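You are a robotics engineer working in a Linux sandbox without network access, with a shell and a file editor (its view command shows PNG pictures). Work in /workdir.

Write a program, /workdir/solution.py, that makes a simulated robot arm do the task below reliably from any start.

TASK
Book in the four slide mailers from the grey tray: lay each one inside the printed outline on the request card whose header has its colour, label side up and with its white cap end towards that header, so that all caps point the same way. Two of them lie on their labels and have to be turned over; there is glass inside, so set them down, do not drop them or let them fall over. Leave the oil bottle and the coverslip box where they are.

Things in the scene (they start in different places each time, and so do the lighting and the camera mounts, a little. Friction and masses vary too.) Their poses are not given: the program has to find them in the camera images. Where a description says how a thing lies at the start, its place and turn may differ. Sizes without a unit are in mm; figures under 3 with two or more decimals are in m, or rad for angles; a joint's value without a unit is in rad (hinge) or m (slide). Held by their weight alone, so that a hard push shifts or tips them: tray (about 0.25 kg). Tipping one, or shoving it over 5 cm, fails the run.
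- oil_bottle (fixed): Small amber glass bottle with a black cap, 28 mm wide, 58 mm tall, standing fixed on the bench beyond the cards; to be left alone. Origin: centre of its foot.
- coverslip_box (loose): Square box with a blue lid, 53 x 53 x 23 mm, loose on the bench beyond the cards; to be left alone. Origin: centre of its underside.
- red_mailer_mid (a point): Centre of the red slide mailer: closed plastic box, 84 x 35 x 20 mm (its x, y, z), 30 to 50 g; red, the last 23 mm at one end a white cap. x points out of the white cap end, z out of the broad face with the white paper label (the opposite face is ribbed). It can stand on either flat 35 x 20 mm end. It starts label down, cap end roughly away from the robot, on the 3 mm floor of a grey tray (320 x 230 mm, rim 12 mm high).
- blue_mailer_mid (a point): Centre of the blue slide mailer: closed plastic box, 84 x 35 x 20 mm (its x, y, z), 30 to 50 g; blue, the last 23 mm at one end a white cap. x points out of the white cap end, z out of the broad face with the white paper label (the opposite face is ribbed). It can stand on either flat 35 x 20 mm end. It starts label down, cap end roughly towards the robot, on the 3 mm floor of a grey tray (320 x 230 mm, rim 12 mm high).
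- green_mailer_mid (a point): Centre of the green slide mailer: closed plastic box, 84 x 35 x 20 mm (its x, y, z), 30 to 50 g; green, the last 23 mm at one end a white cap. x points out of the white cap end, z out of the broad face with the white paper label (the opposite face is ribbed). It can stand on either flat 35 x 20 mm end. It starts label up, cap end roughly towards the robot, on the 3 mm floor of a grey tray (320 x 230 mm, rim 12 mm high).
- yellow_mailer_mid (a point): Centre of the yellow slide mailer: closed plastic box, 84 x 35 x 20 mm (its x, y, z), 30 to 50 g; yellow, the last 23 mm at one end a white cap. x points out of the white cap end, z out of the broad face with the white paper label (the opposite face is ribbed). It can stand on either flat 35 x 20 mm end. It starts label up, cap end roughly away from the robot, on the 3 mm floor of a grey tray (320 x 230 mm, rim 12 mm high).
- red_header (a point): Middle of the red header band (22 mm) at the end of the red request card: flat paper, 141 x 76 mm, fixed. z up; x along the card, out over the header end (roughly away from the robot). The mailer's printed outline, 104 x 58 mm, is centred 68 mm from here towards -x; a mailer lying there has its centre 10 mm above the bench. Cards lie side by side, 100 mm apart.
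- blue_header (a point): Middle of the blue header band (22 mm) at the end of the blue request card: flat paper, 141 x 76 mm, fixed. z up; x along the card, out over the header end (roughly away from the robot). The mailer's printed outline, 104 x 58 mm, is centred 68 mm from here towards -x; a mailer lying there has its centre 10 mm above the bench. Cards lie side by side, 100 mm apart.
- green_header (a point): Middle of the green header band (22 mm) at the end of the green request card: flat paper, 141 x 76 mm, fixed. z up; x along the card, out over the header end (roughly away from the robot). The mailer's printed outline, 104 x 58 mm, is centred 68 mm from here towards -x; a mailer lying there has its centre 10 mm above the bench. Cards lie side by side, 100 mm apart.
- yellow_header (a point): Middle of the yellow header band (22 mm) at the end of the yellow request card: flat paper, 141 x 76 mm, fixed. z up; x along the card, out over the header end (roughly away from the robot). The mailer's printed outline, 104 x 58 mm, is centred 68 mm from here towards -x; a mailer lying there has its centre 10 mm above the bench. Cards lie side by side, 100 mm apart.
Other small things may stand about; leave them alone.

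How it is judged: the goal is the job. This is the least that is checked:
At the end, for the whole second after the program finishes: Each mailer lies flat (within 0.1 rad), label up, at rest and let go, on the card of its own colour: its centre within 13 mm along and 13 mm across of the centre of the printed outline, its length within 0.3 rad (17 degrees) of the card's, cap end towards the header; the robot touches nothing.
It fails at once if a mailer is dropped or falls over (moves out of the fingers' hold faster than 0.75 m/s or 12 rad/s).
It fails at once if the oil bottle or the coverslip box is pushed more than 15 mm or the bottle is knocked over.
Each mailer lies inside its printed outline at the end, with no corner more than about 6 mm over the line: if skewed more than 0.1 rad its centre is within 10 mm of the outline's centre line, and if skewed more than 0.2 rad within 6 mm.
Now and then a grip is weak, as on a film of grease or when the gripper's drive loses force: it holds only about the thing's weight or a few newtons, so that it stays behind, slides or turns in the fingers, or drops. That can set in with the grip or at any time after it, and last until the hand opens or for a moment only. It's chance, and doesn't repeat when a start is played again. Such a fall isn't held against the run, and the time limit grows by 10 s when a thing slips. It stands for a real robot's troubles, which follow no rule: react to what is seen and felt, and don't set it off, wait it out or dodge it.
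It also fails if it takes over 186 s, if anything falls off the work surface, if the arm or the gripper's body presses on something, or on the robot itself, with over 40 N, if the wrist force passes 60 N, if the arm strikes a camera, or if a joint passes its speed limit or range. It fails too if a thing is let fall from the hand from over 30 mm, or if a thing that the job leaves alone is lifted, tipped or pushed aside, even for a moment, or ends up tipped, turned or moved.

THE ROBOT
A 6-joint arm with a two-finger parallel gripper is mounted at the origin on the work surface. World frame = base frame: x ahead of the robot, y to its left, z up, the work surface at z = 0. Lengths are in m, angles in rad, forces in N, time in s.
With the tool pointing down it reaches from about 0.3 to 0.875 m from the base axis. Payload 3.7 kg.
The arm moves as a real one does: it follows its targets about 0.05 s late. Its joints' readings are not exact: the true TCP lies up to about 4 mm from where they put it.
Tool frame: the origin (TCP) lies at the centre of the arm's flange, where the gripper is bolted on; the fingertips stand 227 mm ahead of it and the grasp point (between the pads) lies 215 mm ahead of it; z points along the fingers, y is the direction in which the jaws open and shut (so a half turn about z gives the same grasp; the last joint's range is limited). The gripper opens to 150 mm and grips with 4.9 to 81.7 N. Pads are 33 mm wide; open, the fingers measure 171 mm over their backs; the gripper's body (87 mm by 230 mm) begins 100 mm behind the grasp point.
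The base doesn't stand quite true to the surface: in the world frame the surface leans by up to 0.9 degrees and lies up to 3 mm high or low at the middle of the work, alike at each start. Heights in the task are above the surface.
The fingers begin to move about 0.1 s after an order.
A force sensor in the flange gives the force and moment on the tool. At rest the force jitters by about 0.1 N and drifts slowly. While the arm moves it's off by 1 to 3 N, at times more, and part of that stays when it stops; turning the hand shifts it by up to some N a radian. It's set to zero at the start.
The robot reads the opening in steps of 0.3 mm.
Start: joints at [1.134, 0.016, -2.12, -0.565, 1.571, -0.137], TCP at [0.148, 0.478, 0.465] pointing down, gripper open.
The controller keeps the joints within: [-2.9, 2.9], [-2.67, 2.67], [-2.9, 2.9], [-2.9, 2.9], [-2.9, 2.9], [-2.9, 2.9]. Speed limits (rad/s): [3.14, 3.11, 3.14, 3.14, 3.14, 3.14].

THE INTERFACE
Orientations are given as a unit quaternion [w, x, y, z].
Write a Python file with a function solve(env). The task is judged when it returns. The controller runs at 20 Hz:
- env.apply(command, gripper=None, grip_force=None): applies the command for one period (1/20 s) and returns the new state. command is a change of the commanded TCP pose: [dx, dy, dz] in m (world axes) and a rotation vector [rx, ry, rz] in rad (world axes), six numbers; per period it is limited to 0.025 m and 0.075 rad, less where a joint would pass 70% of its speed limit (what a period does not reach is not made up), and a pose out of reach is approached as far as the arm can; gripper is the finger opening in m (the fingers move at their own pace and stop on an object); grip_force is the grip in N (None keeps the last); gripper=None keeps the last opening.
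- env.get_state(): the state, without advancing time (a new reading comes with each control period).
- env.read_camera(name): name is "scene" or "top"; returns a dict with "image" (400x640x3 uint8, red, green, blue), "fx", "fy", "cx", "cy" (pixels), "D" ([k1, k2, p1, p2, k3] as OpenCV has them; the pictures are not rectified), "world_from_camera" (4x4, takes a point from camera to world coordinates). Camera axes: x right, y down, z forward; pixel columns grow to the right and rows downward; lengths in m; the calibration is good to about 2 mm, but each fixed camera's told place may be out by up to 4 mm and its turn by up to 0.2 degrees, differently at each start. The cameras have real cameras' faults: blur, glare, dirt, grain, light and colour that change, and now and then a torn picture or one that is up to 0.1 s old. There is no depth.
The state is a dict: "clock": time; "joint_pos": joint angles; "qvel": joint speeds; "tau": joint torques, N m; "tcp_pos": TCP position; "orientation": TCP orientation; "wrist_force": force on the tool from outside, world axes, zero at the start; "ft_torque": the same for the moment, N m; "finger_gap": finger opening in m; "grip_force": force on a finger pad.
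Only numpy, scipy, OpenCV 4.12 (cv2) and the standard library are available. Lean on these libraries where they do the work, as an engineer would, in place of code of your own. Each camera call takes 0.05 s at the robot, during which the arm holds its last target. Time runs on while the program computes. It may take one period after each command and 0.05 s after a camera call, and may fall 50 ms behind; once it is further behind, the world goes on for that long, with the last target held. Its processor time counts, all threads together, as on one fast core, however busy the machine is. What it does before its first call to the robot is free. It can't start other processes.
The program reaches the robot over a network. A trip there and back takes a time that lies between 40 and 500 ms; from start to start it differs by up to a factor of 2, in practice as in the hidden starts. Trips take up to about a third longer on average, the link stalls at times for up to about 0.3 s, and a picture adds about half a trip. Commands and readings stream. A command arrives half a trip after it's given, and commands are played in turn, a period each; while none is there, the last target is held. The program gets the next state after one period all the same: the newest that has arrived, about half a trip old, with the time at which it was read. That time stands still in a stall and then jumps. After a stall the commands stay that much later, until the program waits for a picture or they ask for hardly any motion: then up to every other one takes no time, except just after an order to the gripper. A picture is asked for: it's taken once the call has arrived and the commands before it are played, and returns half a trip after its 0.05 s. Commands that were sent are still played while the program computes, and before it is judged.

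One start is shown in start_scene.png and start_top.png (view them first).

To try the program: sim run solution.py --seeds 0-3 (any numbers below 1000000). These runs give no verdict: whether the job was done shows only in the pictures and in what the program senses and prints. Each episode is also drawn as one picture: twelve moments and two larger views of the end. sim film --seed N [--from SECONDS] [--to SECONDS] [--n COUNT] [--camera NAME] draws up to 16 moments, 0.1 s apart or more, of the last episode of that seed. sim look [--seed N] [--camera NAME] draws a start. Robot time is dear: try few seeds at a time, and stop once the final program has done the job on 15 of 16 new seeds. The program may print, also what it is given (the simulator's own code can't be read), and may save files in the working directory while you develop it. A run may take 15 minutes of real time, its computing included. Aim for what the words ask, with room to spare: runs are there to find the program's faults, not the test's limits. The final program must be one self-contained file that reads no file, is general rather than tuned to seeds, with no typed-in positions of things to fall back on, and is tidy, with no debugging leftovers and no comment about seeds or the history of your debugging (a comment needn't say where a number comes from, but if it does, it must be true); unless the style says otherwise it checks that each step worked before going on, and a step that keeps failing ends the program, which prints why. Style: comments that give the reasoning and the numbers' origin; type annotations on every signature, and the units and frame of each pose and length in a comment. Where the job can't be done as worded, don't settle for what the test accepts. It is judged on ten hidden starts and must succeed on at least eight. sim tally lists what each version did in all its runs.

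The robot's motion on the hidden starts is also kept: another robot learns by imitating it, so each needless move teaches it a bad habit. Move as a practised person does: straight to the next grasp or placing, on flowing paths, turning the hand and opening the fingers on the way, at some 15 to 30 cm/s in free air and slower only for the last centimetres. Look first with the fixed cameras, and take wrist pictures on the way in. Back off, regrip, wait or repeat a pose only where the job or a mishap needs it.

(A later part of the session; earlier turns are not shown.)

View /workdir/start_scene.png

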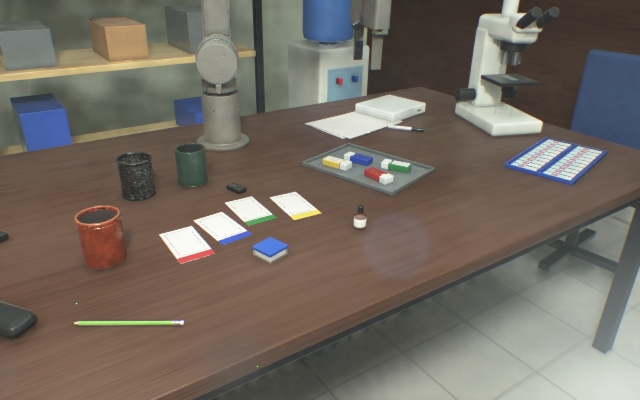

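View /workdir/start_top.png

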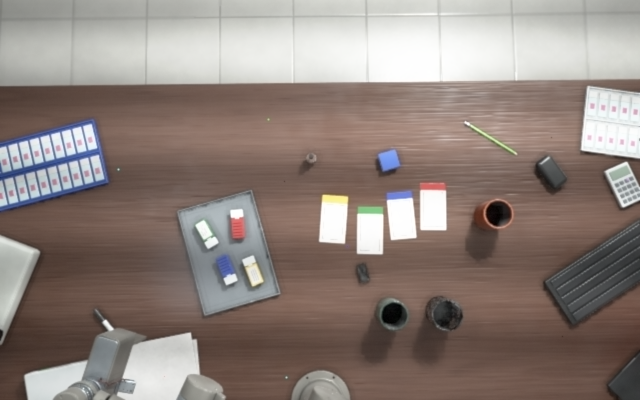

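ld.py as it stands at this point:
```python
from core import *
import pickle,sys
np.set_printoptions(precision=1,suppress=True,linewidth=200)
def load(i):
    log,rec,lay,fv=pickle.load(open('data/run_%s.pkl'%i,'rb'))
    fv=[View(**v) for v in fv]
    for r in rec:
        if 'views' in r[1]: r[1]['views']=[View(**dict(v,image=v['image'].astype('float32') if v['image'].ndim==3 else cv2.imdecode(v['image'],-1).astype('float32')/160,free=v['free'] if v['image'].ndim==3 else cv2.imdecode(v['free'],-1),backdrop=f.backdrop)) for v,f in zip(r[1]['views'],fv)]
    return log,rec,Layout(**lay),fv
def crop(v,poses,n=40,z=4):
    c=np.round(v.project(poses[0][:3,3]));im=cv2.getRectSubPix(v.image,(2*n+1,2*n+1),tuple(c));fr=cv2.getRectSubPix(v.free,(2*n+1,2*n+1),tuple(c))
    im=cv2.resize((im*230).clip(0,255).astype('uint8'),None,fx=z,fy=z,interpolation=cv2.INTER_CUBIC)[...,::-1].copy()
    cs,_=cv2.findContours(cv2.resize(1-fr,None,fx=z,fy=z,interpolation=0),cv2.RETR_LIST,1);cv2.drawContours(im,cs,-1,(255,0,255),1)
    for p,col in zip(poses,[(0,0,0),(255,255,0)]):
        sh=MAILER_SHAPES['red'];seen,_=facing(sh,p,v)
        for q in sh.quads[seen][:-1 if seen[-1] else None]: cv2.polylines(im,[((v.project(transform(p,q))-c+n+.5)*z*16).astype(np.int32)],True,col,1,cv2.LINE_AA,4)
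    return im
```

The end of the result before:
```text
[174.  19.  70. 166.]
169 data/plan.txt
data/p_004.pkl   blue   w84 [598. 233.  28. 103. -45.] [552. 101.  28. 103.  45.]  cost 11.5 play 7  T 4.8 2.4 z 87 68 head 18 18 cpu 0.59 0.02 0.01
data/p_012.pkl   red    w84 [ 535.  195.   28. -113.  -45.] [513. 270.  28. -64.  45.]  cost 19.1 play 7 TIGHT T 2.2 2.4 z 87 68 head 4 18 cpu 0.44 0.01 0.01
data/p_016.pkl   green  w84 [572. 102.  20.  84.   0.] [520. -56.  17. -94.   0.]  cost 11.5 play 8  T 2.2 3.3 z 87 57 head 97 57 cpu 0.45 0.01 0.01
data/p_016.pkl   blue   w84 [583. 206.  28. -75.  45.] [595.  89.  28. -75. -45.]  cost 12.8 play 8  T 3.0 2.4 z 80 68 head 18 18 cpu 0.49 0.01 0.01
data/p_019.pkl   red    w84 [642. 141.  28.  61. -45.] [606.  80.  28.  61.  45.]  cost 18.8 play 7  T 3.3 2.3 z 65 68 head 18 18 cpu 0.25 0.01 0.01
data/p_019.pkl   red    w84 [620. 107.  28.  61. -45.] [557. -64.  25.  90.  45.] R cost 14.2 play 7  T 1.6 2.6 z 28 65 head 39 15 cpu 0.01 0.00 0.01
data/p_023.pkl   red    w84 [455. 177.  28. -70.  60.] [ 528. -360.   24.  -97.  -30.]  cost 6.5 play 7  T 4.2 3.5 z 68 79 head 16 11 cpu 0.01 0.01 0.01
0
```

```bash
cd /workdir; grep -A6 p_001 data/plan.txt; sim run dev.py --seeds 1,11,12,19,23
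```

```text
data/p_001.pkl
  yellow w35 [426.  34.  20.  -0.   0.] [ 531. -152.   17.    0.    0.]  cost 3.9 play 12  T 2.7 1.8 z 257 57 head 95 105 cpu 0.01 0.01 0.00
  green  w84 [555.  86.  20. -82.   0.] [ 529. -254.   17.   94.    0.]  cost 7.9 play 12  T 2.1 3.2 z 57 57 head 97 57 cpu 0.25 0.00 0.01
  red    w84 [556. 162.  28.  93. -45.] [557. 139.  28.  93.  45.]  cost 7.8 play 8  T 2.7 2.1 z 57 68 head 18 39 cpu 0.31 0.01 0.00
  red    w84 [556. 169.  28.  93. -45.] [526. -54.  25.  93.  45.] R cost 4.0 play 7  T 1.6 2.6 z 28 65 head 18 15 cpu 0.01 0.00 0.01
  blue   w84 [433. 120.  28.  88. -45.] [429. 127.  28. -75.  45.]  cost 9.0 play 7  T 2.5 3.5 z 65 68 head 53 33 cpu 0.52 0.01 0.01
  blue   w84 [437.  99.  28. -75. -60.] [ 538. -336.   24.  -83.   30.] R cost 4.2 play 7  T 1.9 2.5 z 28 79 head 41 34 cpu 0.01 0.00 0.01
seed 1: ran (43.93 s, 2.91 s of it while the program computed)
  peaks (forces smoothed over 0.04 s; joint_speed as a share of its limit): {'wrist_N': 14.83, 'joint_speed': 0.53}
  printed:
    0.0 plan yellow w35 pick [426.4  34.4  20.   -0.4   0. ] place [ 530.9 -151.6   17.     0.4    0. ] play 12 6 cost 3.9 
    7.7   set early 0.2 push 9.7 off [0. 0.]
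    7.7 plan green w84 pick [554.7  86.2  20.  -82.3   0. ] place [ 528.7 -253.6   17.    93.6    0. ] play 12 6 cost 8.5 
    10.4    check yellow like 0.78 [1.6 0.2 0.1]
    14.2   set early 0.2 push 8.5 off [ 0.  -0.2]
    14.3 plan red w84 pick [556.1 161.6  28.2  93.2 -45. ] place [557.3 138.8  28.2  93.2  45. ] play 12 6 cost 8.7 
    17.7    check green like 0.80 [-4.9 -0.2 -0.7]
    20.8   set early -3.2 push 3.5 off [ 4.2 -0.1]
    21.0    turn [9.4 9.3 8.4 8.7 6.3 1.7 4.4 2.1 3.7] [-0.5 -1. ]
    21.1 plan red w84 pick [556.2 170.3  28.2  93.1 -45. ] place [526.2 -54.4  25.2  92.6  45. ] play 8 6 cost 4.3 
    26.6   set early -1.9 push 7.3 off [ 4.2 -0.1]
    26.6 plan blue w84 pick [433.3 120.2  28.2  88.4 -45. ] place [429.3 127.2  28.2 -75.4  45. ] play 8 6 cost 9.6 
    30.0    check red like 0.80 [-0.3  0.6 -1. ]
    34.3   set early -2.0 push 3.9 off [ 4.3 -0.1]
    34.6    turn [8.6 7.4 8.5 0.6 7.3 1.4 5.4 1.1 4. ] [-0.1 -1.7]
    34.7 plan blue w84 pick [437.6  98.8  28.3 -75.4 -60. ] place [ 537.5 -336.3   23.6  -83.4   30. ] play 8 6 cost 4.5 
    40.6   set early -2.0 push 3.7 off [ 4.3 -0.1]
    42.4    check blue like 0.81 [-1.2 -1.1 -0.5]
    DONE 42.4
    red [ 0.6 -1.9 -1. ] margin 8.8 | blue [-0.9 -1.6 -0.5] margin 8.8 | green [-4.4  0.  -0.7] margin 5.4 | yellow [2.6 0.2 0.1] margin 7.4 | weak [] off [ 4.7 -0.1  0. ]
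    id 496
seed 11: ran (46.09 s, 2.77 s of it while the program computed)
  peaks (forces smoothed over 0.04 s; joint_speed as a share of its limit): {'wrist_N': 17.01, 'joint_speed': 0.51}
  printed:
    0.0 plan yellow w35 pick [364.2 222.2  20.   -9.2   0. ] place [527.9 -51.7  17.   -3.8   0. ] play 12 6 cost 4.0 
    7.3   set early -0.1 push 10.0 off [0. 0.]
    7.3 plan green w84 pick [488.2 331.9  20.  -65.3   0. ] place [ 497.  -147.6   17.    95.8    0. ] play 12 6 cost 9.3 
    10.2    check yellow like 0.84 [ 2.2 -3.2 -0.1]
    14.2   set early -0.3 push 6.6 off [0.2 2.5]
    14.2 plan red w84 pick [332.2 313.4  28.2 101.5 -45. ] place [358.9 261.3  28.2 128.   45. ] play 11 6 cost 11.8 
    18.0    check green like 0.91 [-6.   1.1 -1.1]
    21.1   set early -1.1 push 10.7 off [5.  2.3]
    21.4    turn [7.2 6.9 6.1 6.8 4.4 1.7 3.4 2.8 2. ] [-0.8 -1. ]
    21.5 plan red w84 pick [340.6 286.1  28.2 127.9 -45. ] place [ 520.8 -261.8   25.2   90.8   45. ] play 8 6 cost 5.6 
    28.0   set early -2.1 push 12.3 off [5.  2.3]
    28.0 plan blue w84 pick [506.  257.8  28.2  90.3 -45. ] place [500.7 224.8  28.2 115.8  45. ] play 9 6 cost 11.4 
    32.3    check red like 0.84 [-0.6  0.5 -0.8]
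    35.4   set early -3.3 push 8.4 off [5.2 2.3]
    35.7    turn [6.5 6.6 6.3 6.5 5.8 3.  5.  2.9 4.4] [-1.3  0.8]
    35.8 plan blue w84 pick [489.2 252.   28.3 115.7 -60. ] place [ 518.2 -348.    23.6  -95.2   30. ] play 8 6 cost 6.1 
    43.0   set early -1.3 push 4.6 off [5.2 2.3]
    44.6    check blue like 0.85 [-0.5 -0.8 -0.6]
    DONE 44.6
    red [ 0.1  0.8 -0.8] margin 9.7 | blue [-0.4 -1.2 -0.6] margin 9.5 | green [-5.5  1.4 -1.1] margin 4.3 | yellow [ 3.1 -3.1 -0.1] margin 6.7 | weak [] off [5.4 2.3 0. ]
    id 419
seed 12: ran (45.37 s, 2.45 s of it while the program computed)
  peaks (forces smoothed over 0.04 s; joint_speed as a share of its limit): {'wrist_N': 14.67, 'joint_speed': 0.51}
  printed:
    0.0 plan yellow w35 pick [517.4 287.4  20.   -1.8   0. ] place [573.4 -43.8  17.    6.3   0. ] play 12 6 cost 4.5 
    8.0   set early -0.3 push 10.5 off [0. 0.]
    8.0 plan blue w84 pick [663.8 267.   28.2  88.8  45. ] place [664.3 289.8  28.2  88.8 -45. ] play 12 6 cost 10.1 
    11.1    check yellow like 0.66 [-0.6  0.1  0.1]
    13.3   set early 3.1 push 7.6 off [ 0.  -0.1]
    13.6    turn [8.4 7.1 7.8 6.2 4.9 2.1 2.5 2.9 0. ] [ 0.  -2.6]
    13.8 plan blue w84 pick [664.1 259.1  28.2  88.9  45. ] place [ 560.  -253.7   25.2  -93.5  -45. ] play 12 6 cost 5.9 
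    20.3   set early -2.0 push 9.3 off [ 0.  -0.1]
    20.4 plan green w35 pick [662.8 169.2  20.  -16.2   0. ] place [ 545.8 -143.4   17.   175.1    0. ] play 9 6 cost 9.2 
    23.8    check blue like 0.71 [0.8 3.5 0.2]
    27.6   set early -0.0 push 6.8 off [-0.4 -0.1]
    27.6 plan red w84 pick [ 534.6  195.2   28.2 -112.7  -45. ] place [513.4 269.6  28.2 -63.8  45. ] play 8 6 cost 19.2 TIGHT
    32.9    check green like 0.69 [1.  2.  0.3]
    35.5   set early 2.0 push 4.6 off [-0.7 -1.1]
    35.8    turn [8.4 8.3 7.  2.5 6.  2.6 4.9 2.1 3.6] [-0.2 -3.8]
    35.9 plan red w84 pick [527.3 243.7  28.3 -63.8 -60. ] place [ 493.5 -336.5   23.6  -83.7   30. ] play 8 6 cost 4.9 
    42.2   set early -2.6 push 6.4 off [-0.7 -1.1]
    43.9    check red like 0.78 [-1.2  1.2 -0.2]
    DONE 43.9
    red [-0.9  0.5 -0.2] margin 9.1 | blue [1.5 3.6 0.1] margin 7.7 | green [1.1 2.1 0.3] margin 9.0 | yellow [0.4 0.1 0.1] margin 9.6 | weak [] off [-0.2 -1.1  0. ]
    id 589
seed 19: ran (45.15 s, 2.39 s of it while the program computed)
  peaks (forces smoothed over 0.04 s; joint_speed as a share of its limit): {'wrist_N': 49.42, 'joint_speed': 0.52}
  printed:
    0.0 plan yellow w84 pick [577.1  36.9  20.   52.1   0. ] place [ 534.2 -346.8   17.    94.4    0. ] play 12 6 cost 7.9 
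    8.7   set early 0.5 push 3.5 off [0. 0.]
    8.7 plan green w35 pick [528.2 222.2  20.  145.6   0. ] place [ 536.3 -253.6   17.     4.     0. ] play 12 6 cost 8.5 
    12.3    check yellow like 0.76 [ 0.9  3.8 -0.1]
    16.2   set early -5.7 push 6.8 off [-1.  -0.1]
    16.6    turn [0. 0. 0. 0. 0. 0. 0. 0. 0.] [0. 0.]
    16.6 plan blue w84 pick [486.4 126.3  28.2  39.6 -45. ] place [497.1 193.1  28.2 -70.4  45. ] play 11 6 cost 8.5 
    19.9    check green like 0.78 [-1.   1.4  0. ]
    23.7   set early -3.8 push 3.4 off [-0.9 -1.4]
    24.0    turn [8.3 7.4 7.3 2.  6.2 2.5 4.9 2.  3.3] [-1.4 -3.8]
    24.2 plan blue w84 pick [508.4 164.4  28.2 -70.4 -45. ] place [ 528.  -136.2   25.2  -88.3   45. ] play 8 6 cost 3.9 
    29.2   set early -1.0 push 3.2 off [-0.9 -1.4]
    29.2 plan red w84 pick [641.5 141.4  28.2  61.3 -45. ] place [605.9  80.2  28.2  61.3  45. ] play 8 6 cost 19.7 
    33.1    check blue like 0.77 [-1.8 -1.8  0.4]
    36.8   set early -6.1 push 1.9 off [-0.  -1.3]
    37.1    turn [9.2 8.8 8.6 7.9 6.1 1.5 7.7 2.3 5. ] [-0.1 -2.1]
    37.2 plan red w84 pick [620.7 107.3  28.2  61.3 -45. ] place [557.  -64.4  25.2  90.1  45. ] play 8 6 cost 14.6 
    42.0   set early 3.2 push 4.6 off [-0.  -1.3]
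    43.6    check red like 0.71 [-1.2 -0.2 -1.6]
    DONE 43.6
    red [-1.  -5.8 -1.7] margin 4.5 | blue [-1.5 -1.9  0.4] margin 8.3 | green [0.  1.2 0. ] margin 9.9 | yellow [ 1.3  4.3 -0.1] margin 7.2 | weak [] off [ 0.4 -1.3  0. ]
    id 558
seed 23: ran (49.8 s, 2.32 s of it while the program computed)
  peaks (forces smoothed over 0.04 s; joint_speed as a share of its limit): {'wrist_N': 16.28, 'joint_speed': 0.54}
  printed:
    0.0 plan yellow w35 pick [611.7 171.1  20.  -12.3   0. ] place [ 562.2 -152.3   17.    -0.2    0. ] play 12 6 cost 4.6 
    8.5   set early -0.0 push 5.8 off [0. 0.]
    8.6 plan green w84 pick [437.7 125.8  20.  -90.2   0. ] place [533.6 -45.6  17.   95.3   0. ] play 12 6 cost 9.5 
    11.5    check yellow like 0.82 [-1.2 -0.4 -0.2]
    16.0   set early -6.1 push 9.7 off [0.  0.4]
    16.3    turn [0. 0. 0. 0. 0. 0. 0. 0. 0.] [0. 0.]
    16.3 plan blue w84 pick [573.9  66.6  28.2  57.8  45. ] place [586.1  85.9  28.2  57.8 -45. ] play 11 6 cost 9.2 
    18.9    check green like 0.45 [-2.2 -1.9  0.1]
    21.2   set early 1.8 push 8.5 off [0.  0.4]
    21.5    turn [9.2 8.6 5.7 7.8 4.4 7.3 4.1 0.  4.5] [-2.  -1.5]
    21.5 plan blue w84 pick [570.   60.3  28.2  57.8  45. ] place [ 564.6 -252.    25.2  -87.   -45. ] play 11 6 cost 5.6 
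    23.8    check green like 0.45 [-1.2 -1.9 -0.3]
    27.7   set early -2.7 push 4.8 off [0.  0.4]
    27.7 plan red w84 pick [499.7 199.3  28.2  46.  -45. ] place [529.4 127.1  28.2 105.1  45. ] play 11 6 cost 11.6 
    31.5    check green like 0.81 [-3.  -1.7 -0. ]
    31.5    check blue like 0.84 [-1.9  1.3 -0.7]
    34.9   set early -1.4 push 5.1 off [2.3 0.4]
    35.2    turn [9.4 9.1 8.4 7.9 6.6 0.4 5.2 1.  4.9] [ 0.7 -0.4]
    35.3 plan red w84 pick [523.2 154.7  27.8 -75.   68. ] place [ 528.4 -359.4   22.3  -96.9  -22. ] play 8 6 cost 24.8 TIGHT
    46.6   set early -2.1 push 10.0 off [2.3 0.4]
    48.2    check red like 0.75 [-0.5  0.6 -0.4]
    DONE 48.2
    red [ 0.1  0.3 -0.4] margin 9.8 | blue [-1.5  1.1 -0.7] margin 8.4 | green [-2.6 -1.2 -0. ] margin 7.3 | yellow [-0.2 -0.1 -0.1] margin 9.8 | weak [(11.7, 8.6), (27.9, 0.6)] off [2.5 0.3 0. ]
    id 525
seed 1 drawn, picture: /workdir/pics/film_44_1.png
seed 11 drawn, picture: /workdir/pics/film_44_11.png
seed 12 drawn, picture: /workdir/pics/film_44_12.png
seed 19 drawn, picture: /workdir/pics/film_44_19.png
seed 23 drawn, picture: /workdir/pics/film_44_23.png
5 run
```

```bash
cd /workdir; cat > t4.py <<'E'
from ld import *
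log,rec,lay,fv=load(sys.argv[1]);t0,t1=map(float,sys.argv[2:4])
if t0<0:
    t=max(log,key=lambda l:np.linalg.norm(l[2]['wrist_force']))[2]['clock'];t0,t1=t-.9,t+.5
for h,g,s,a in log:
    if t0<s['clock']<t1: print('%.2f'%s['clock'],h*[1e3,1e3,1e3,57.3,57.3],a[:3]*1e3,s['wrist_force'],'%.1f %.1f'%(s['finger_gap']*1e3,s['grip_force']),g)
E
python3 t4.py 558 -1 0; echo; python3 t4.py 558 14.9 16.4;echo;  python3 t4.py 525 14.8 16.1
```

View /workdir/pics/film_44_19.png

```text
16.10 [ 536.1 -253.6   11.2    4.     0.1] [ 536.5 -253.5   13.1] [ 1.1 -0.4  0.4] 35.1 12.0 None
16.15 [ 536.1 -253.6   10.6    4.     0.1] [ 536.5 -253.5   12.5] [ 0.5 -0.5  0.7] 35.1 12.0 None
16.20 [ 536.1 -253.6   10.5    4.     0.1] [ 536.4 -253.5   11.9] [ 0.8 -0.6  1. ] 35.1 12.0 None
16.25 [ 536.1 -253.6   10.5    4.     0.1] [ 536.8 -253.7   11.9] [0.2 0.  6.7] 35.1 13.7 None
16.62 [ 536.1 -253.6   10.5    4.     0.1] [ 537.1 -253.9   11.9] [ 0.  -0.3  6.8] 35.1 12.7 0.047
16.88 [ 536.1 -253.6   10.5    4.     0.1] [ 537.3 -251.4   11.8] [-20.6  21.8  37.3] 41.8 19.0 None
16.93 [ 536.1 -253.6   10.5    4.     0.1] [ 537.2 -251.    11.8] [-20.3  21.7  38.5] 42.4 19.2 None
16.98 [ 536.1 -253.6   10.7    4.     0.1] [ 537.2 -250.9   11.8] [-21.1  21.4  38.6] 42.7 19.4 None
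17.02 [ 536.1 -253.6   12.2    4.     0.1] [ 537.2 -250.9   11.8] [-20.9  21.6  38.3] 42.7 19.3 None
17.07 [ 536.1 -253.6   15.6    4.     0.1] [ 537.2 -250.8   11.9] [-18.9  21.3  34.4] 43.0 17.2 None
17.12 [ 536.1 -253.6   21.2    4.     0.1] [ 537.1 -250.    12. ] [-11.1  19.2  21. ] 44.5 11.2 None
17.18 [ 536.1 -253.6   28.3    4.     0.1] [ 536.1 -251.1   13.1] [ 1.5 -1.2 -1.9] 46.1 0.0 None
17.23 [ 536.1 -253.6   35.8    4.     0.1] [ 535.3 -251.3   16.3] [ 1.1 -0.5 -2.2] 46.7 0.0 None
17.27 [ 536.  -252.9   42.4    4.1    0. ] [ 535.1 -251.3   22.2] [ 0.7 -1.2 -2.3] 47.0 0.0 None
17.32 [ 535.7 -250.4   47.1    4.3   -0.3] [ 535.4 -251.6   30.2] [ 0.6 -1.1 -2.7] 47.0 0.0 None
17.38 [ 535.  -245.2   49.7    4.8   -0.9] [ 535.9 -251.9   38.5] [-0.4 -0.3 -1.2] 47.0 0.0 None
17.43 [ 533.9 -236.9   50.5    5.6   -1.8] [ 536.1 -251.3   45.4] [-0.  -1.8 -0.4] 47.0 0.0 None

14.95 [ 536.1 -253.6   25.1    4.     0.1] [ 537.3 -255.6   41.9] [0.7 0.5 0.2] 35.1 12.0 None
15.00 [ 536.1 -253.6   21.8    4.     0.1] [ 536.7 -255.    34.5] [ 1.7 -0.3 -0.3] 35.1 12.0 None
15.05 [ 536.1 -253.6   20.1    4.     0.1] [ 536.2 -254.4   28. ] [ 1.7 -0.2 -0.7] 35.1 12.0 None
15.10 [ 536.1 -253.6   19.5    4.     0.1] [ 535.7 -254.    23.1] [ 2.2 -0.7 -1.1] 35.1 12.0 None
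15.15 [ 536.1 -253.6   19.5    4.     0.1] [ 535.6 -253.6   20.1] [ 1.4 -0.3 -2.1] 35.1 12.0 None
15.20 [ 536.1 -253.6   18.9    4.     0.1] [ 535.7 -253.5   19.1] [ 0.9 -0.6 -1.6] 35.1 12.0 None
15.25 [ 536.1 -253.6   18.3    4.     0.1] [ 536.  -253.6   19.3] [ 1.1 -0.7 -0.3] 35.1 12.0 None
15.30 [ 536.1 -253.6   17.7    4.     0.1] [ 536.3 -253.6   19.6] [ 0.9 -0.5 -0.7] 35.1 12.0 None
15.35 [ 536.1 -253.6   17.1    4.     0.1] [ 536.7 -253.8   19.9] [ 1.3 -0.9 -0.4] 35.1 12.0 None
15.40 [ 536.1 -253.6   17.1    4.     0.1] [ 536.9 -253.9   19.8] [ 1.3 -0.9 -0.1] 35.1 12.0 None
15.45 [ 536.1 -253.6   17.1    4.     0.1] [ 537.  -253.8   19.3] [ 1.5 -0.7 -0.8] 35.1 12.0 None
15.50 [ 536.1 -253.6   16.8    4.     0.1] [ 536.8 -253.7   18.6] [ 1.4 -0.4 -0.7] 35.1 12.0 None
15.55 [ 536.1 -253.6   16.2    4.     0.1] [ 536.7 -253.6   18.3] [ 1.1 -0.7 -0.6] 35.1 12.0 None
15.60 [ 536.1 -253.6   15.8    4.     0.1] [ 536.7 -253.6   18.1] [ 1.1 -1.2 -0.7] 35.1 12.0 None
15.65 [ 536.1 -253.6   15.6    4.     0.1] [ 536.8 -253.7   17.7] [ 0.9 -0.6 -0.1] 35.1 12.0 None
15.70 [ 536.1 -253.6   15.2    4.     0.1] [ 536.8 -253.6   17.2] [ 0.8 -1.   1.1] 35.1 12.0 None
15.75 [ 536.1 -253.6   14.7    4.     0.1] [ 536.7 -253.6   16.7] [ 1.2 -1.1  0.7] 35.1 12.0 None
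15.80 [ 536.1 -253.6   14.2    4.     0.1] [ 536.7 -253.6   16.3] [ 0.7 -1.   0.5] 35.1 12.0 None
15.85 [ 536.1 -253.6   13.8    4.     0.1] [ 536.7 -253.6   15.9] [ 0.9 -0.4  1.1] 35.1 12.0 None
15.90 [ 536.1 -253.6   13.4    4.     0.1] [ 536.7 -253.6   15.3] [ 0.9 -0.7  0.7] 35.1 12.0 None
15.95 [ 536.1 -253.6   12.8    4.     0.1] [ 536.6 -253.5   14.7] [ 0.9 -1.   0.4] 35.1 12.0 None
16.00 [ 536.1 -253.6   12.2    4.     0.1] [ 536.5 -253.5   14.2] [ 1.1 -0.6 -0.1] 35.1 12.0 None
16.05 [ 536.1 -253.6   11.7    4.     0.1] [ 536.5 -253.5   13.7] [ 1.  -0.2 -0.1] 35.1 12.0 None
16.10 [ 536.1 -253.6   11.2    4.     0.1] [ 536.5 -253.5   13.1] [ 1.1 -0.4  0.4] 35.1 12.0 None
16.15 [ 536.1 -253.6   10.6    4.     0.1] [ 536.5 -253.5   12.5] [ 0.5 -0.5  0.7] 35.1 12.0 None
16.20 [ 536.1 -253.6   10.5    4.     0.1] [ 536.4 -253.5   11.9] [ 0.8 -0.6  1. ] 35.1 12.0 None
16.25 [ 536.1 -253.6   10.5    4.     0.1] [ 536.8 -253.7   11.9] [0.2 0.  6.7] 35.1 13.7 None

14.83 [533.6 -45.1  20.2  95.3   0.1] [533.2 -45.   22.6] [-0.7  2.7 -0.6] 83.9 7.2 None
14.88 [533.6 -45.1  20.1  95.3   0.1] [533.1 -44.9  20.8] [-1.1  2.2 -0.4] 83.9 7.2 None
14.93 [533.6 -45.1  19.5  95.3   0.1] [533.2 -44.9  20.6] [-0.7  2.5 -0.1] 83.9 7.2 None
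14.98 [533.6 -45.1  18.9  95.3   0.1] [533.5 -45.   20.8] [-0.6  1.9 -0.1] 83.9 7.2 None
15.03 [533.6 -45.1  18.3  95.3   0.1] [533.8 -45.   21.1] [-0.7  2.2 -0.2] 83.9 7.2 None
15.08 [533.6 -45.1  18.3  95.3   0.1] [534.2 -45.1  21.1] [-0.5  2.   0. ] 83.9 7.2 None
15.13 [533.6 -45.1  18.3  95.3   0.1] [534.3 -45.1  20.6] [-0.8  2.6 -0. ] 83.9 7.2 None
15.18 [533.6 -45.1  18.1  95.3   0.1] [534.  -45.   19.9] [-0.8  2.7 -0.2] 83.9 7.2 None
15.23 [533.6 -45.1  17.5  95.3   0.1] [533.8 -45.   19.6] [-0.5  2.9 -0.2] 83.9 7.2 None
15.28 [533.6 -45.1  17.1  95.3   0.1] [533.8 -45.   19.4] [-0.7  3.  -0.1] 83.9 7.2 None
15.33 [533.6 -45.1  16.9  95.3   0.1] [533.9 -45.   19.1] [-0.9  3.3  0.8] 83.9 7.2 None
15.38 [533.6 -45.1  16.6  95.3   0.1] [533.8 -45.   18.5] [-1.4  2.6  0.5] 83.9 7.2 None
15.43 [533.6 -45.1  16.   95.3   0.1] [533.7 -44.9  17.9] [-1.1  2.7  1.8] 83.9 7.2 None
15.48 [533.6 -45.1  15.4  95.3   0.1] [533.7 -44.9  17.5] [-1.   3.   1.7] 83.9 7.2 None
15.53 [533.6 -45.1  15.   95.3   0.1] [533.7 -44.8  17.1] [-1.3  3.2  1.9] 83.9 7.2 None
15.58 [533.6 -45.1  14.6  95.3   0.1] [533.7 -44.8  16.5] [-1.3  3.   1.3] 83.9 7.2 None
15.63 [533.6 -45.1  14.   95.3   0.1] [533.7 -44.7  15.9] [-1.5  2.9  1.2] 83.9 7.2 None
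15.68 [533.6 -45.1  13.4  95.3   0.1] [533.6 -44.7  15.3] [-1.8  3.   0.8] 83.9 7.2 None
15.73 [533.6 -45.1  12.8  95.3   0.1] [533.6 -44.6  14.8] [-2.   2.6  1. ] 83.9 7.2 None
15.78 [533.6 -45.1  12.3  95.3   0.1] [533.6 -44.6  14.3] [-1.7  2.3  0.8] 83.9 7.2 None
15.83 [533.6 -45.1  11.8  95.3   0.1] [533.6 -44.6  13.6] [-1.9  2.7  0.6] 83.9 7.2 None
15.88 [533.6 -45.1  11.2  95.3   0.1] [533.6 -44.6  13. ] [-1.4  2.3  0.9] 83.9 7.2 None
15.93 [533.6 -45.1  11.2  95.3   0.1] [533.6 -44.6  12.5] [-1.8  2.4  1. ] 83.9 7.2 None
15.98 [533.6 -45.1  11.2  95.3   0.1] [533.7 -44.7  12.1] [-4.7  3.1  9.3] 83.9 12.0 None
```

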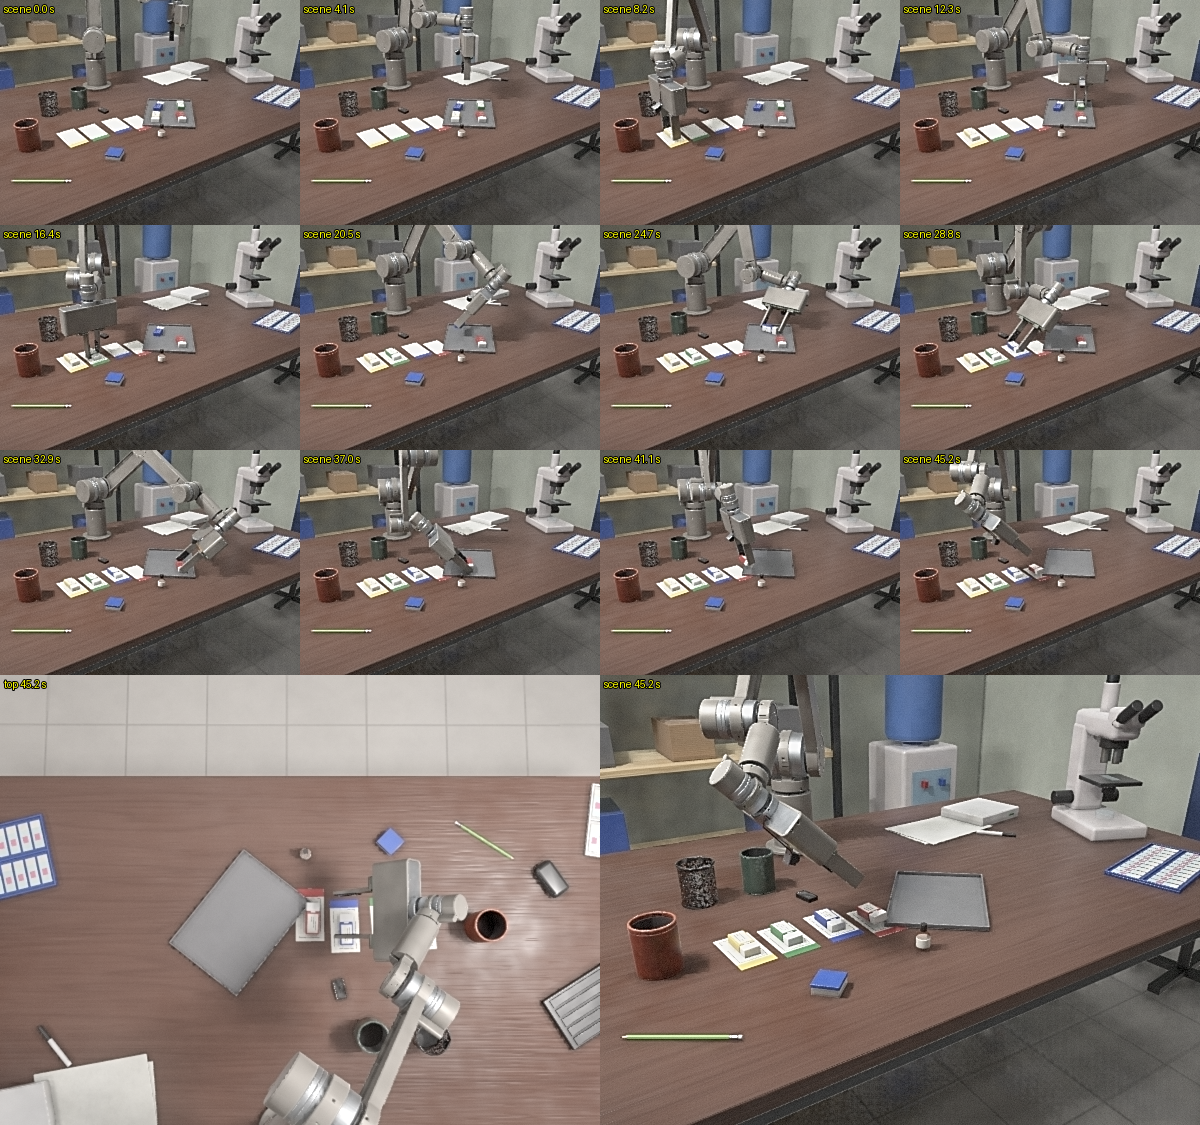

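```bash
cd /workdir; cat > cal.py <<'E'
from ld import *
import glob
runs=[load(i) for i in sys.argv[1:]]
def true(a,x):
    h=a.copy();r=a[:2]/np.linalg.norm(a[:2]);h[:2]+=1e-3*(x[0]*r+x[1]*(a[:2]-[.53,0])/.1+x[2]*np.array([-r[1],r[0]]))
    h[2]+=1e-3*x[3]*np.sin(a[4])*np.sin(a[3]);h[1]+=1e-3*x[4]*np.sin(a[4])*np.sin(a[3]);h[2]+=1e-3*x[5]*abs(np.sin(a[4]));return h
def res(x,show=False):
    out=list(x[:6]/PRI)
    for k,(log,rec,lay,fv) in enumerate(runs):
        e=np.r_[x[6+2*k:8+2*k],0]*1e-3;out+=list(e[:2]/.003);M={n:nudged(p,np.r_[e,0,0,0]) for n,p in rec[0][2].items()}
        for tag,d,ms,hand,gap,off,t in rec:
            if tag=='grip': a=d['actual'].copy();a[:3]+=off;held=held_pose(true(a,x),M[d['name']]);
            if tag=='set':
                a=d['actual'].copy();a[:3]+=off;n=d['move']['name'];p=hand_pose(true(a,x))@held;dz=p[2,3]-d['move']['target'][2,3];M[n]=make_pose(levelled(p[:3,:3]),[*p[:2,3],d['move']['target'][2,3]])
                if d['push']>3 and abs(a[4])>.1:
                    out.append(dz/.001)
                    if show: print('   z',n,'%.1f'%(dz*1e3),end='')
            if tag in('check','turn'):
                p=d['pose'] if tag=='turn' else d['seen']['pose']
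                if (d['likes'][0]/10 if tag=='turn' else d['seen']['likeness'])>.62:
                    r=(p[:3,3]+e-M[d['name']][:3,3])[:2];out+=list(r/.0012)
                    if show: print(' ',tag[0],r*1e3,end='')
        if show: print(' e',e[:2]*1e3)
    return np.array(out)
for PRI in ([.01]*6,[4,.01,2,.01,.01,.01],[4,2,2,2,2,2]):
    o=least_squares(res,np.zeros(6+2*len(runs)),loss='soft_l1');print('cost %.1f'%o.cost,o.x[:6],np.sqrt(np.diag(np.linalg.inv(o.jac.T@o.jac)))[:6]);res(o.x,True)
E
python3 cal.py 496 419 589 558 525
```

```text
cost 48.0 [-0. -0. -0. -0.  0.  0.] [0. 0. 0. 0. 0. 0.]
  c [1.6 0.9]  c [-0.5  0.9]   z red -2.4  t [0.3 0.4]   z red -2.5  c [-0.   1.4]   z blue -1.2  t [ 0.8 -1.3]   z blue -2.4  c [-1.  -0.3] e [4.4 0.7]
  c [2.7 0.1]  c [-0.4 -0.3]   z red -0.6  t [0.  0.1]   z red -2.3  c [0.1 1.2]   z blue -2.6  t [-0.3  2.1]   z blue -1.6  c [-0.1 -0.1] e [5.6 3. ]
  c [-0.6  0.7]   z blue 2.5  t [ 0.6 -1.9]   z blue -2.0  c [0.1 4.1]  c [0.3 2.7]   z red 0.5  t [ 0.1 -2.1]   z red -2.7  c [-1.2  2.9] e [-0.7  0.5]
  c [1.1 3.8]  c [1.1 1.9]   z blue -1.7  t [ 0.6 -1.9]   z blue -1.4  c [-0.7  0.1]  t [ 0.1 -0.2]   z red 3.2  c [-1.   1.7] e [0.2 0.6]
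  c [-1.   0.4]   z blue 0.3  t [ 1.  -0.4]   z blue -1.8  c [-0.6 -0.7]  c [0.2 1.8]   z red -1.1  t [1.2 0.6]   z red -2.5  c [-0.6  1.1] e [2.1 0.9]
cost 36.0 [-3.4 -0.  -0.5 -0.   0.   0. ] [0.7 0.  0.6 0.  0.  0. ]
  c [1.7 0.1]  c [-0.5  0.3]   z red -1.3  t [0.2 1.4]   z red -2.3  c [0.2 1.2]   z blue -0.2  t [ 0.7 -0.2]   z blue -2.2  c [-1.1 -2. ] e [1.2 0.3]
  c [ 3.7 -0.6]  c [ 0.  -0.2]   z red 1.4  t [-0.4  1.6]   z red -2.0  c [ 0.5 -0.7]   z blue -1.4  t [-0.3  3. ]   z blue -1.4  c [ 0.1 -2.4] e [2.7 2.1]
  c [0.1 0.1]   z blue 1.7  t [ 0.4 -0.9]   z blue -1.9  c [0.2 2.3]  c [0.5 1.5]   z red -0.2  t [-0.2 -1. ]   z red -2.5  c [-1.2  0.6] e [-3.8 -0.3]
  c [1.3 1.6]  c [0.5 0.5]   z blue -1.0  t [ 0.6 -0.6]   z blue -1.2  c [-0.4 -0.6]  t [0.4 0.4]   z red 3.3  c [-0.6  1.4] e [-2.8  0.2]
  c [-0.5 -0.4]   z blue -0.1  t [1.  0.1]   z blue -1.7  c [-0.6 -0. ]  c [0.2 0.4]   z red -0.5  t [1.  1.5]   z red -2.3  c [-0.8 -0.8] e [-1.1  0.4]
cost 24.1 [-2.7  0.  -0.6  0.1  1.4  0. ] [1.6 0.3 0.6 0.3 0.8 0.8]
  c [1.7 0.1]  c [-0.4  0.1]   z red -0.6  t [0.2 0.2]   z red -0.4  c [0.1 0.2]   z blue 0.3  t [0.7 0.3]   z blue -0.4  c [-1. -1.] e [1.8 0.1]
  c [ 3.6 -0.4]  c [-0.  -0.2]   z red 2.0  t [-0.4  0.6]   z red -0.8  c [ 0.5 -1.2]   z blue -0.6  t [-0.4  2. ]   z blue 0.1  c [ 0.1 -1.3] e [3.3 2.2]
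  c [0.1 0.1]   z blue 2.9  t [ 0.4 -0.2]   z blue 0.3  c [0.3 1.5]  c [0.6 1.6]   z red 0.8  t [-0.2 -0.4]   z red -0.8  c [-1.1  1.7] e [-3.1 -0.4]
  c [1.3 2.1]  c [0.6 0.7]   z blue -1.0  t [ 0.5 -0.2]   z blue 0.4  c [-0.4  0.5]  t [ 0.3 -0.6]   z red 4.8  c [-0.7  0.4] e [-2.2 -0. ]
  c [-0.5 -0.1]   z blue 0.6  t [1.  1.1]   z blue -0.1  c [-0.7  0.1]  c [ 0.2 -0.2]   z red 0.0  t [0.9 0.5]   z red -0.2  c [-0.8 -0.7] e [-0.5  0.5]
```

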